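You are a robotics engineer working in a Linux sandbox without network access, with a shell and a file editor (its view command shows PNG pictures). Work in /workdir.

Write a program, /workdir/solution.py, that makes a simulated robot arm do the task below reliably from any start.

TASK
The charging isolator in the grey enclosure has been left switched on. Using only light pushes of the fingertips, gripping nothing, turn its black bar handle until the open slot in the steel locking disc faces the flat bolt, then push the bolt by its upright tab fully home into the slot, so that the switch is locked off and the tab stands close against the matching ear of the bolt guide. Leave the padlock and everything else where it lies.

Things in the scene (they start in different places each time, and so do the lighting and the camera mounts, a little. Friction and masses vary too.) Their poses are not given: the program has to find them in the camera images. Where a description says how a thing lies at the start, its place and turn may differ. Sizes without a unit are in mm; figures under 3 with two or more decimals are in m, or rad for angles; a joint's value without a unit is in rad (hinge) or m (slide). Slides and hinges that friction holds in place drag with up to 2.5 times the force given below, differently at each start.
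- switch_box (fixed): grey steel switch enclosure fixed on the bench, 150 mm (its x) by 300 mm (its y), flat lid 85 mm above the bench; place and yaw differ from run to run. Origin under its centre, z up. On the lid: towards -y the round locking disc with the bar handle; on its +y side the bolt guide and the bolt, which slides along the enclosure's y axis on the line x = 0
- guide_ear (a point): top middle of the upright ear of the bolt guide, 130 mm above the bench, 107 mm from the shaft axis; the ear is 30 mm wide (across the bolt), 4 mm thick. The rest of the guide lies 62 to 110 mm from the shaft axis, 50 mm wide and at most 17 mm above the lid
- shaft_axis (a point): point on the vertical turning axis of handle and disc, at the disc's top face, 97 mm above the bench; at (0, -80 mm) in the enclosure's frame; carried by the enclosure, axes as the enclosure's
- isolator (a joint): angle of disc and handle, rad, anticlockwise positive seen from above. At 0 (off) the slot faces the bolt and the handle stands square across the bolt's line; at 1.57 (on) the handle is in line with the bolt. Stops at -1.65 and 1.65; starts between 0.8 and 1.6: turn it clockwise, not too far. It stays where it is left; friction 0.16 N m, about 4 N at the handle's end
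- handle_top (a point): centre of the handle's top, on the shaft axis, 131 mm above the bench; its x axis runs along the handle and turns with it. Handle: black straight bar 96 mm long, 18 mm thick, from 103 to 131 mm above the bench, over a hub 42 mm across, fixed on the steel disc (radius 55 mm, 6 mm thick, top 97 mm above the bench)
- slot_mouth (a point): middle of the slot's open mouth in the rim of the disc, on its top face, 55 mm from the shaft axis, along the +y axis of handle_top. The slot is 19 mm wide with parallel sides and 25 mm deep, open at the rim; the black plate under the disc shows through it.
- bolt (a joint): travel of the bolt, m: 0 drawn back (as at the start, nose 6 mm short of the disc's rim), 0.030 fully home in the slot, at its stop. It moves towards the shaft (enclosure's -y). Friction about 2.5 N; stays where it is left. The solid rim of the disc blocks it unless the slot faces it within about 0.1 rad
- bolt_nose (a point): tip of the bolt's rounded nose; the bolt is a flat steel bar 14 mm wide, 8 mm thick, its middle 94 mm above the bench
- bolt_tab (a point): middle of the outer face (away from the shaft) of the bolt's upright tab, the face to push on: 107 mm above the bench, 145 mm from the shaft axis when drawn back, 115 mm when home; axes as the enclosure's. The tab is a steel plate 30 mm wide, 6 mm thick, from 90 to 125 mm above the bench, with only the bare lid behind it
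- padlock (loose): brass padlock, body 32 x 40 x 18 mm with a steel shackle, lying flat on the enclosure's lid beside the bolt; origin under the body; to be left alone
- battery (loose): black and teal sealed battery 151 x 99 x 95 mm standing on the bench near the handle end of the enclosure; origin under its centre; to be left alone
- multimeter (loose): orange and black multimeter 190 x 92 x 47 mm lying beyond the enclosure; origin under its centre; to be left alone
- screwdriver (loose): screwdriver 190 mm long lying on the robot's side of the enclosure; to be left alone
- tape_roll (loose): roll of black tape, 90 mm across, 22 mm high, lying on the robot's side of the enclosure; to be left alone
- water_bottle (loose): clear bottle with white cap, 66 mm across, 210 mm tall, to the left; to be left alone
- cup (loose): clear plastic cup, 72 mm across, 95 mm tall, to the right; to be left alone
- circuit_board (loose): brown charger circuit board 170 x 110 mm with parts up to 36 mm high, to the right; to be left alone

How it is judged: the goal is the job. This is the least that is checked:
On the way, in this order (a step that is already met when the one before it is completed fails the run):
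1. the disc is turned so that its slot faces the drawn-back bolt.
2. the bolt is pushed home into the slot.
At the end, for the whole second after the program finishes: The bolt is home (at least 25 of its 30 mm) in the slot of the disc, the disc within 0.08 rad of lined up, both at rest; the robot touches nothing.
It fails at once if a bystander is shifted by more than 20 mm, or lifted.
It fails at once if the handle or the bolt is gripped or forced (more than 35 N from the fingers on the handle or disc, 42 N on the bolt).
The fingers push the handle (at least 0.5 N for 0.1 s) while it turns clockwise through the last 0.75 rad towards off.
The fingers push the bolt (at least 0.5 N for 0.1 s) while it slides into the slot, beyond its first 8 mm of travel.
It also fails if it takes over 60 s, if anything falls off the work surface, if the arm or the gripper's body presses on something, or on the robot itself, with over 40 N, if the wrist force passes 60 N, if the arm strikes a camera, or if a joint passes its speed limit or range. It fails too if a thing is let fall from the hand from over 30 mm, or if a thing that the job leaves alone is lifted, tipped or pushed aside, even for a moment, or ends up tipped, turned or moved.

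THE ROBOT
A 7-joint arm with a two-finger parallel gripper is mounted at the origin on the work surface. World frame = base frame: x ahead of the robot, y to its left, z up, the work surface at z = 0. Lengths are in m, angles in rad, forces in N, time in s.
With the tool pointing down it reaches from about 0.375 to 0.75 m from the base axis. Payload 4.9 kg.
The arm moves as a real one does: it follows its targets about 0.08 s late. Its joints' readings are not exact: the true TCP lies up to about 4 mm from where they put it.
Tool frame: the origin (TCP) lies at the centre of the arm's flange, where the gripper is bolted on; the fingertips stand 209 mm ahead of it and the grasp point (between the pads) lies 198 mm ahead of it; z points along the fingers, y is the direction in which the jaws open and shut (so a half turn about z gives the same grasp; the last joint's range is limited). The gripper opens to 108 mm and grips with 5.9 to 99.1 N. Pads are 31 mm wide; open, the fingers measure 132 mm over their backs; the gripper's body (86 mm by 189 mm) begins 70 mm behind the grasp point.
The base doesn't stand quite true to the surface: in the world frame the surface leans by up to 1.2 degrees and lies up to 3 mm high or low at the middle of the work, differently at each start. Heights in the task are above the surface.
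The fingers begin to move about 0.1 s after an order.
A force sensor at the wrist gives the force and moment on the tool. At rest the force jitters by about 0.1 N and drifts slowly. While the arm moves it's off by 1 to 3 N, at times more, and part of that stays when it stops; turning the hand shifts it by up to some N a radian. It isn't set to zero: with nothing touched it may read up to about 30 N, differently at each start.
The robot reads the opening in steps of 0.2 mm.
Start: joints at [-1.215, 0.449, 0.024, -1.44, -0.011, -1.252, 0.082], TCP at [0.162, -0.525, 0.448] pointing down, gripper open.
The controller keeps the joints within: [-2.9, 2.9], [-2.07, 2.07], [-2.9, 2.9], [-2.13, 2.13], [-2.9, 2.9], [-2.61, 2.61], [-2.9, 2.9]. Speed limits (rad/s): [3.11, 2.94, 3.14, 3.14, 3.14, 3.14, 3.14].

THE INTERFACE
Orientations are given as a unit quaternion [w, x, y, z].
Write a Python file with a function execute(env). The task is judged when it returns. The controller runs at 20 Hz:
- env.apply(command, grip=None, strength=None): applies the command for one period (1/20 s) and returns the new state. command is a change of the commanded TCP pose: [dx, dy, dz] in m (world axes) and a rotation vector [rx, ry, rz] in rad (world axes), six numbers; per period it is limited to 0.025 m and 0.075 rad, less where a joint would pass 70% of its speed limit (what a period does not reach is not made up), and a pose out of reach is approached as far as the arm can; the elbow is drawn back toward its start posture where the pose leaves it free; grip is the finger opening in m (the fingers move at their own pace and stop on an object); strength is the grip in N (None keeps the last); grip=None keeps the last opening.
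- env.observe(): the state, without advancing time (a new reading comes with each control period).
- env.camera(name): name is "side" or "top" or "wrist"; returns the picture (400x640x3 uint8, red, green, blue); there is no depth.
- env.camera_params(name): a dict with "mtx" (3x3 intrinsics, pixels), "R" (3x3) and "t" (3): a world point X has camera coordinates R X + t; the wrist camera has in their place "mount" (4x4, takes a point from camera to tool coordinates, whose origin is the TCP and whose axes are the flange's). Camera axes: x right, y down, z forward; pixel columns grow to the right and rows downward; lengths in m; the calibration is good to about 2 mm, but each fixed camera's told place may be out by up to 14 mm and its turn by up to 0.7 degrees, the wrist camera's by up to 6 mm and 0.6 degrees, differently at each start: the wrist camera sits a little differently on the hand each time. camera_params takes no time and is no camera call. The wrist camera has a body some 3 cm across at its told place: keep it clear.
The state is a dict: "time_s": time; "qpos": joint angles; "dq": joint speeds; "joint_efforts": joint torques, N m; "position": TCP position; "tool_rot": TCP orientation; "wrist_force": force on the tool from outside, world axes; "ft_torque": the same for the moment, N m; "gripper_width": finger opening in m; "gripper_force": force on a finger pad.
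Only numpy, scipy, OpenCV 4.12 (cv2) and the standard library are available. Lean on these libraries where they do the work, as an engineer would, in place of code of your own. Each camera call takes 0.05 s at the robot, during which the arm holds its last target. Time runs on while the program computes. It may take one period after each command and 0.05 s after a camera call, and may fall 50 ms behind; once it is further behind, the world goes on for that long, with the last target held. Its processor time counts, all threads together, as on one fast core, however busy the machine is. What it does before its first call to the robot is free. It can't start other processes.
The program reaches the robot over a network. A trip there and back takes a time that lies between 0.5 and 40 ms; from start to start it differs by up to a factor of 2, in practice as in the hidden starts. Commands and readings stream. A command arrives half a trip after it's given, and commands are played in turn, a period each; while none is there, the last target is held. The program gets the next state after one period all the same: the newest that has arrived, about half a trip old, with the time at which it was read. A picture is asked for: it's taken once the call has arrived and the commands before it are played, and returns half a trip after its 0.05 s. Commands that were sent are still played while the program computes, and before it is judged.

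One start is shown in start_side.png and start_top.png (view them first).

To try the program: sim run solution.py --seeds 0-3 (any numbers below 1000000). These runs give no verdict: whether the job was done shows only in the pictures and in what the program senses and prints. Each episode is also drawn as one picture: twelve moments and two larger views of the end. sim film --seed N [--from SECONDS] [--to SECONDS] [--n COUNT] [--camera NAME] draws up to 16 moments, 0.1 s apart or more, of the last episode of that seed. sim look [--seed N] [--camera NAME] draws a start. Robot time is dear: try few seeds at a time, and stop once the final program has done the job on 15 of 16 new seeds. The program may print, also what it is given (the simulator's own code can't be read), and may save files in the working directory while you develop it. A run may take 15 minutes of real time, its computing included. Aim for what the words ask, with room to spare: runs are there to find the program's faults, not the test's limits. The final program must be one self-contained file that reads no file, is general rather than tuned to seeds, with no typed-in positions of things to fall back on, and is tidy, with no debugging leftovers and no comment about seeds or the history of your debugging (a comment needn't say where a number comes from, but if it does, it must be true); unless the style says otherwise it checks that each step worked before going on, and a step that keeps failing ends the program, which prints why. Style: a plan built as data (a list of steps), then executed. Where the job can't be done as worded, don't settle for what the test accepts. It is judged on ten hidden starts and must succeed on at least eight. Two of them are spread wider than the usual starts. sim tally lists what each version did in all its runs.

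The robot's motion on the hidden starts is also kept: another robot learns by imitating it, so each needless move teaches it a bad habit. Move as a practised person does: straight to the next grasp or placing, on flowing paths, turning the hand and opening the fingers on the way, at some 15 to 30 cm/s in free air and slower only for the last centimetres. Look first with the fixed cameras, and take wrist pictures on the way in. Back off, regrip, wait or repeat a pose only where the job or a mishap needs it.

View /workdir/start_side.png

View /workdir/start_top.png

```bash
cd /workdir; ls -la; sim --help; sim run --help; sim look --help; sim film --help; nproc; python3 -c "import cv2,scipy;print(cv2.__version__,scipy.__version__)"
```

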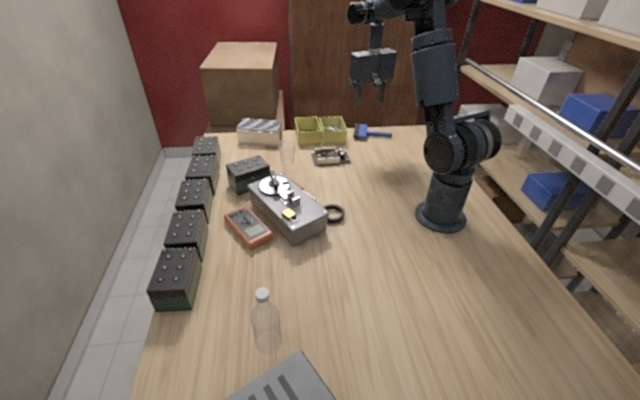

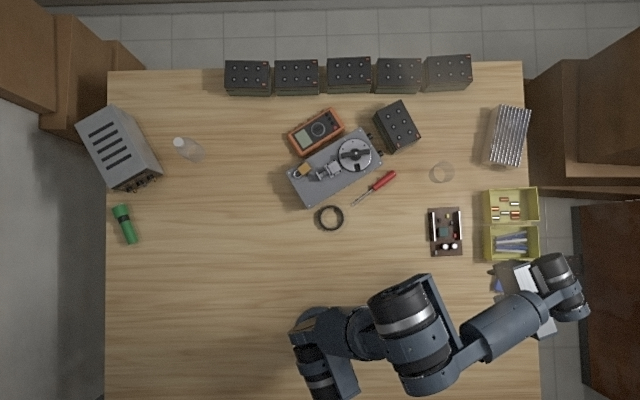

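```text
total 684
drwxr-xr-x  3 agent agent   4096 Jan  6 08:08 .
drwxr-xr-x 23 root  root    4096 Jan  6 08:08 ..
drwxr-xr-x  2 agent agent   4096 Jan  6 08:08 pics
-rw-r--r--  1 agent agent 336855 Jan  1  1970 start_side.png
-rw-r--r--  1 agent agent 344985 Jan  1  1970 start_top.png
usage: sim [-h] {run,look,film,tally} ...

positional arguments:
  {run,look,film,tally}

options:
  -h, --help            show this help message and exit
usage: sim run [-h] [--seeds SEEDS] [--film] program

positional arguments:
  program

options:
  -h, --help     show this help message and exit
  --seeds SEEDS
  --film
usage: sim look [-h] [--seed SEED] [--camera CAMERA]

options:
  -h, --help       show this help message and exit
  --seed SEED
  --camera CAMERA
usage: sim film [-h] [--seed SEED] [--from START] [--to STOP] [--n N]
                [--camera CAMERA]

options:
  -h, --help       show this help message and exit
  --seed SEED
  --from START
  --to STOP
  --n N
  --camera CAMERA
4
4.12.0 1.16.1
```

```bash
cd /workdir; mkdir -p dev; cat > dev/probe.py <<'E'
import numpy as np, cv2, pickle, time
def execute(env):
    s=env.observe()
    d={'s':s}
    for n in ('top','side','wrist'):
        d[n]=env.camera(n); d[n+'_p']=env.camera_params(n)
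    np.set_printoptions(precision=4,suppress=True)
    print(s)
    for n in ('top','side','wrist'): print(n,d[n+'_p'])
    pickle.dump(d,open('/workdir/dev/p_%d.pkl'%int(time.time()*1000),'wb'))
E
sim run dev/probe.py --seeds 0-1; ls dev pics; sim look --seed 2 --camera top; sim look --seed 2 --camera wrist; sim tally
```

```text
seed 0: ran (1.52 s)
  peaks (forces smoothed over 0.04 s; joint_speed as a share of its limit): {'wrist_N': 0.02, 'joint_speed': 0.0}
  printed:
    {'time_s': 0.0, 'qpos': array([-1.2148,  0.4499,  0.0244, -1.4406, -0.0111, -1.2523,  0.0816]), 'dq': array([-0.0012, -0.0005, -0.001 ,  0.0001,  0.0006,  0.0014, -0.    ]), 'joint_efforts': array([ -0.2442, -39.537 ,  -2.0118,  14.9043,  -0.8772,   0.0343,
             0.0264]), 'position': array([ 0.1625, -0.5255,  0.4471]), 'tool_rot': array([-0.0003,  0.8048, -0.5936, -0.0004]), 'wrist_force': array([  3.6945,   7.0957, -11.8851]), 'ft_torque': array([ 0.236 , -0.0144,  0.0625]), 'gripper_force': 0.0, 'gripper_width': 0.10756800000000001}
    top {'mtx': array([[434.7469,   0.    , 312.717 ],
           [  0.    , 434.7469, 200.7811],
           [  0.    ,   0.    ,   1.    ]]), 'R': array([[-0.013 , -0.9999, -0.0104],
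           [-0.997 ,  0.0138, -0.0757],
           [ 0.0758,  0.0093, -0.9971]]), 't': array([-0.007 ,  0.4836,  1.5004])}
    side {'mtx': array([[335.765 ,   0.    , 316.7037],
           [  0.    , 335.765 , 205.9295],
           [  0.    ,   0.    ,   1.    ]]), 'R': array([[-0.9929,  0.1163,  0.0246],
           [ 0.0546,  0.6303, -0.7744],
           [-0.1056, -0.7676, -0.6322]]), 't': array([0.4698, 0.0561, 1.243 ])}
    wrist {'mtx': array([[356.5355,   0.    , 319.4237],
           [  0.    , 356.5355, 199.7749],
           [  0.    ,   0.    ,   1.    ]]), 'mount': array([[ 0.0004, -0.9708, -0.24  ,  0.0729],
           [ 1.    ,  0.0001,  0.0015, -0.0155],
           [-0.0014, -0.24  ,  0.9708,  0.0189],
           [ 0.    ,  0.    ,  0.    ,  1.    ]])}
seed 1: ran (1.53 s)
  peaks (forces smoothed over 0.04 s; joint_speed as a share of its limit): {'wrist_N': 0.02, 'joint_speed': 0.0}
  printed:
    {'time_s': 0.0, 'qpos': array([-1.2148,  0.4499,  0.0243, -1.4406, -0.0111, -1.2523,  0.0816]), 'dq': array([-0.001 , -0.0001,  0.0009,  0.0009,  0.0006,  0.0008,  0.0003]), 'joint_efforts': array([  0.5865, -39.7578,  -1.6821,  14.8913,  -0.7872,   0.0282,
             0.0262]), 'position': array([ 0.1624, -0.5255,  0.4471]), 'tool_rot': array([-0.0003,  0.8048, -0.5936, -0.0004]), 'wrist_force': array([ 1.0553, -6.7682, -3.0648]), 'ft_torque': array([ 0.0205, -0.0141,  0.0186]), 'gripper_force': 0.0, 'gripper_width': 0.10756800000000001}
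    top {'mtx': array([[434.7469,   0.    , 312.717 ],
           [  0.    , 434.7469, 200.7811],
           [  0.    ,   0.    ,   1.    ]]), 'R': array([[-0.0203, -0.9998, -0.0059],
           [-0.9975,  0.0207, -0.0669],
           [ 0.067 ,  0.0046, -0.9977]]), 't': array([0.021 , 0.4677, 1.5192])}
    side {'mtx': array([[335.765 ,   0.    , 316.7037],
           [  0.    , 335.765 , 205.9295],
           [  0.    ,   0.    ,   1.    ]]), 'R': array([[-0.9887,  0.1502,  0.0017],
           [ 0.0923,  0.6165, -0.7819],
           [-0.1185, -0.7729, -0.6234]]), 't': array([0.4658, 0.0365, 1.2685])}
    wrist {'mtx': array([[356.5355,   0.    , 319.4237],
           [  0.    , 356.5355, 199.7749],
           [  0.    ,   0.    ,   1.    ]]), 'mount': array([[ 0.0004, -0.9708, -0.24  ,  0.0729],
           [ 1.    ,  0.0001,  0.0015, -0.0155],
           [-0.0014, -0.24  ,  0.9708,  0.0189],
           [ 0.    ,  0.    ,  0.    ,  1.    ]])}
2 run
dev:
p_1799222924816.pkl
p_1799222924995.pkl
probe.py

pics:
picture: /workdir/pics/look_1.png
picture: /workdir/pics/look_2.png
version 1, dev/probe.py: 2 runs, on seeds 0-1; peak wrist force 0 N, highest fall 0 mm, largest shift of a thing to be left alone 0 mm
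The program as it stands hasn't run.
```

```bash
cd /workdir; for s in 3 4 5 6 7 8 9 10 11 12; do sim look --seed $s --camera top; done; python3 -c "
import cv2,numpy as np
print(cv2.imread('pics/look_1.png').shape)
ims=[cv2.imread('pics/look_%d.png'%i) for i in [1]+list(range(3,13))]
print([i.shape for i in ims])
"
```

View /workdir/pics/look_2.png

```text
picture: /workdir/pics/look_3.png
picture: /workdir/pics/look_4.png
picture: /workdir/pics/look_5.png
picture: /workdir/pics/look_6.png
picture: /workdir/pics/look_7.png
picture: /workdir/pics/look_8.png
picture: /workdir/pics/look_9.png
picture: /workdir/pics/look_10.png
picture: /workdir/pics/look_11.png
picture: /workdir/pics/look_12.png
(400, 640, 3)
[(400, 640, 3), (400, 640, 3), (400, 640, 3), (400, 640, 3), (400, 640, 3), (400, 640, 3), (400, 640, 3), (400, 640, 3), (400, 640, 3), (400, 640, 3), (400, 640, 3)]
```

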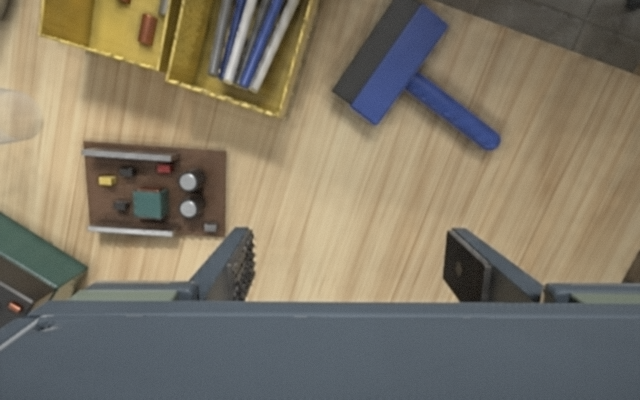

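```bash
cd /workdir; python3 -c "
import cv2,numpy as np
ims=[cv2.imread('pics/look_%d.png'%i) for i in [1]+list(range(3,13))]+[cv2.imread('start_top.png')]
c=[cv2.resize(i[70:250,230:450],None,fx=2.2,fy=2.2,interpolation=cv2.INTER_CUBIC) for i in ims]
cv2.imwrite('dev/m.png',np.vstack([np.hstack(c[k*4:k*4+4]) for k in range(3)]))
"
```

View /workdir/dev/m.png

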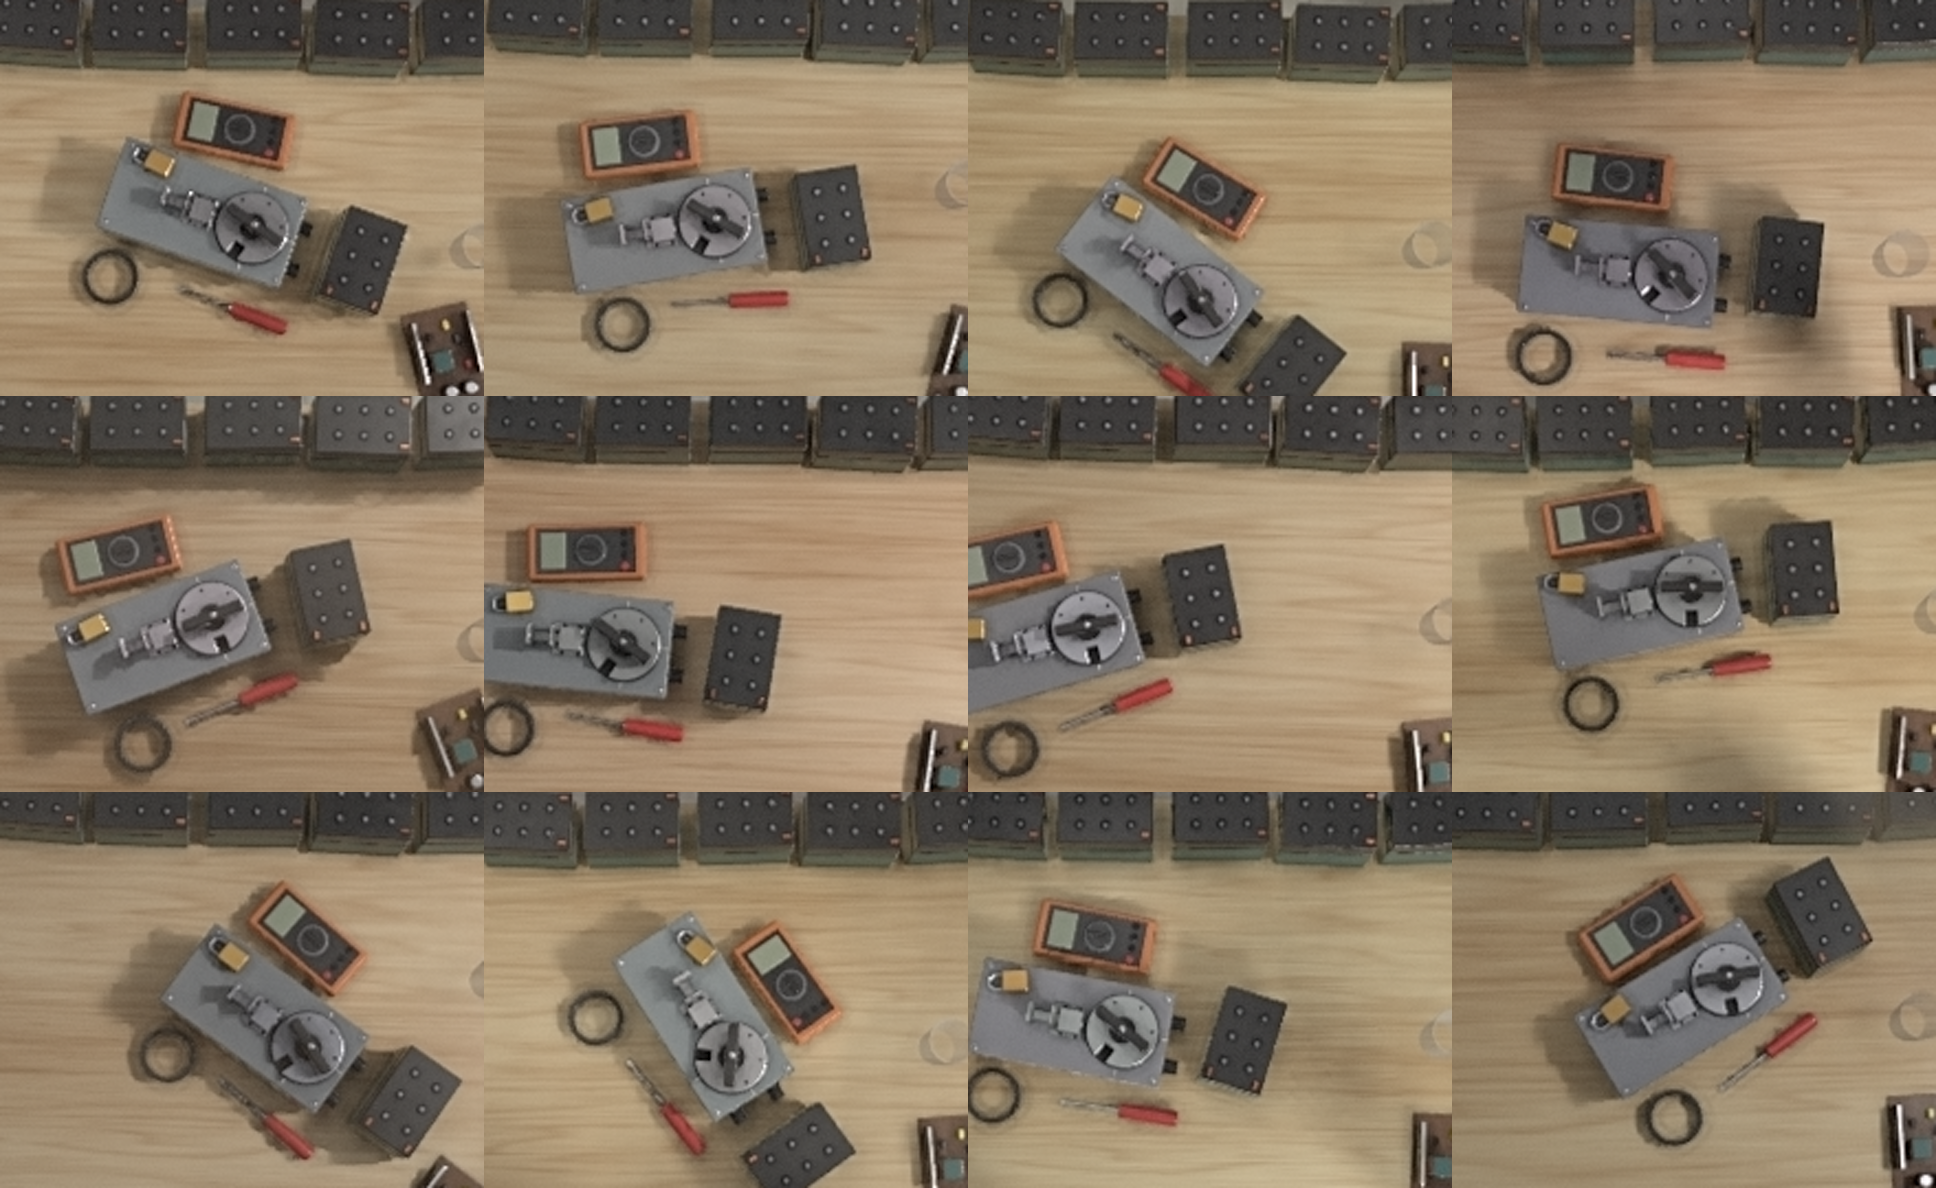

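```bash
cd /workdir; cat > dev/coarse.py <<'E'
import numpy as np, cv2
from scipy.spatial.transform import Rotation as Rot
def rot2(a): return np.array([[np.cos(a),-np.sin(a)],[np.sin(a),np.cos(a)]])
def plan_view(img,K,R,t,corner,size,res,z):
    A=np.array([[res,0,corner[0]],[0,res,corner[1]],[0,0,1]])
    H=K@np.column_stack([R[:,0],R[:,1],R[:,2]*z+t])@A
    return cv2.warpPerspective(img,H,size,flags=cv2.INTER_LINEAR|cv2.WARP_INVERSE_MAP)
def coarse(img,p,dbg=None):
    res=.005; corner=np.array([.1,-.55])
    v=plan_view(cv2.GaussianBlur(img,(0,0),.7),p['mtx'],p['R'],p['t'],corner,(170,220),res,.085).astype(np.float32)+1
    wood=np.median(v.reshape(-1,3),0)
    blue=np.log(v[...,2]/v[...,0])-np.log(wood[2]/wood[0])
    light=v[...,2]/wood[2]
    m=(np.clip((blue-.15)/.15,0,1)*np.clip((light-.55)/.25,0,1)).astype(np.float32)
    g=(np.mgrid[-40:41,-40:41][::-1]*res).transpose(1,2,0)
    best=(-9,)
    for yaw in np.radians(np.arange(-180,180,4)):
        q=g@rot2(yaw)
        d=np.maximum(abs(q[...,0])-.075,abs(q[...,1])-.15)
        T=np.where(d<0,1.,np.where(d<.025,-1.,0))
        T[np.hypot(q[...,0],q[...,1]+.08)<.025]=-1.5
        s=cv2.matchTemplate(m,(T/(d<0).sum()).astype(np.float32),cv2.TM_CCORR)
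        _,mx,_,loc=cv2.minMaxLoc(s)
        if mx>best[0]: best=(mx,corner+(np.array(loc)+40)*res,yaw)
    if dbg is not None: dbg.append(m)
    return best
E
cat > dev/t1.py <<'E'
import pickle,glob,time
from coarse import *
d=pickle.load(open(sorted(glob.glob('p_*.pkl'))[0],'rb'))
dbg=[]
for f in ['../pics/look_%d.png'%i for i in [1]+list(range(3,13))]+['../start_top.png']:
    t=time.time();print(coarse(cv2.imread(f)[...,::-1].copy(),d['top_p'],dbg),time.time()-t)
cv2.imwrite('m.png',cv2.resize(np.vstack([np.hstack(dbg[:6]),np.hstack(dbg[6:])])*255,None,fx=1.5,fy=1.5))
E
cd dev; python3 t1.py
```

View /workdir/dev/m.png

```text
(0.786249041557312, array([ 0.58, -0.02]), np.float64(-0.3490658503988659)) 0.05752301216125488
(0.7798322439193726, array([0.555, 0.015]), np.float64(0.13962634015954636)) 0.04631161689758301
(0.7881811857223511, array([ 0.49 , -0.005]), np.float64(-0.6981317007977318)) 0.04547762870788574
(0.7781480550765991, array([0.49 , 0.035]), np.float64(-0.06981317007977318)) 0.04713273048400879
(0.7892572283744812, array([0.535, 0.04 ]), np.float64(0.3490658503988659)) 0.04643082618713379
(0.7653090953826904, array([0.535, 0.155]), np.float64(-0.13962634015954636)) 0.04523921012878418
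(0.7774990200996399, array([0.53, 0.18]), np.float64(0.2792526803190927)) 0.04568195343017578
(0.7652401924133301, array([0.59, 0.  ]), np.float64(0.20943951023931956)) 0.04629683494567871
(0.7354029417037964, array([ 0.555, -0.12 ]), np.float64(-0.6981317007977318)) 0.047426462173461914
(0.7876598834991455, array([ 0.56 , -0.045]), np.float64(-0.9773843811168246)) 0.046115875244140625
(0.7849330306053162, array([0.555, 0.13 ]), np.float64(-0.20943951023931956)) 0.047171831130981445
(0.7916128635406494, array([ 0.575, -0.065]), np.float64(0.5585053606381855)) 0.04855990409851074
[ WARN:0@0.867] global loadsave.cpp:1063 imwrite_ Unsupported depth image for selected encoder is fallbacked to CV_8U.
```

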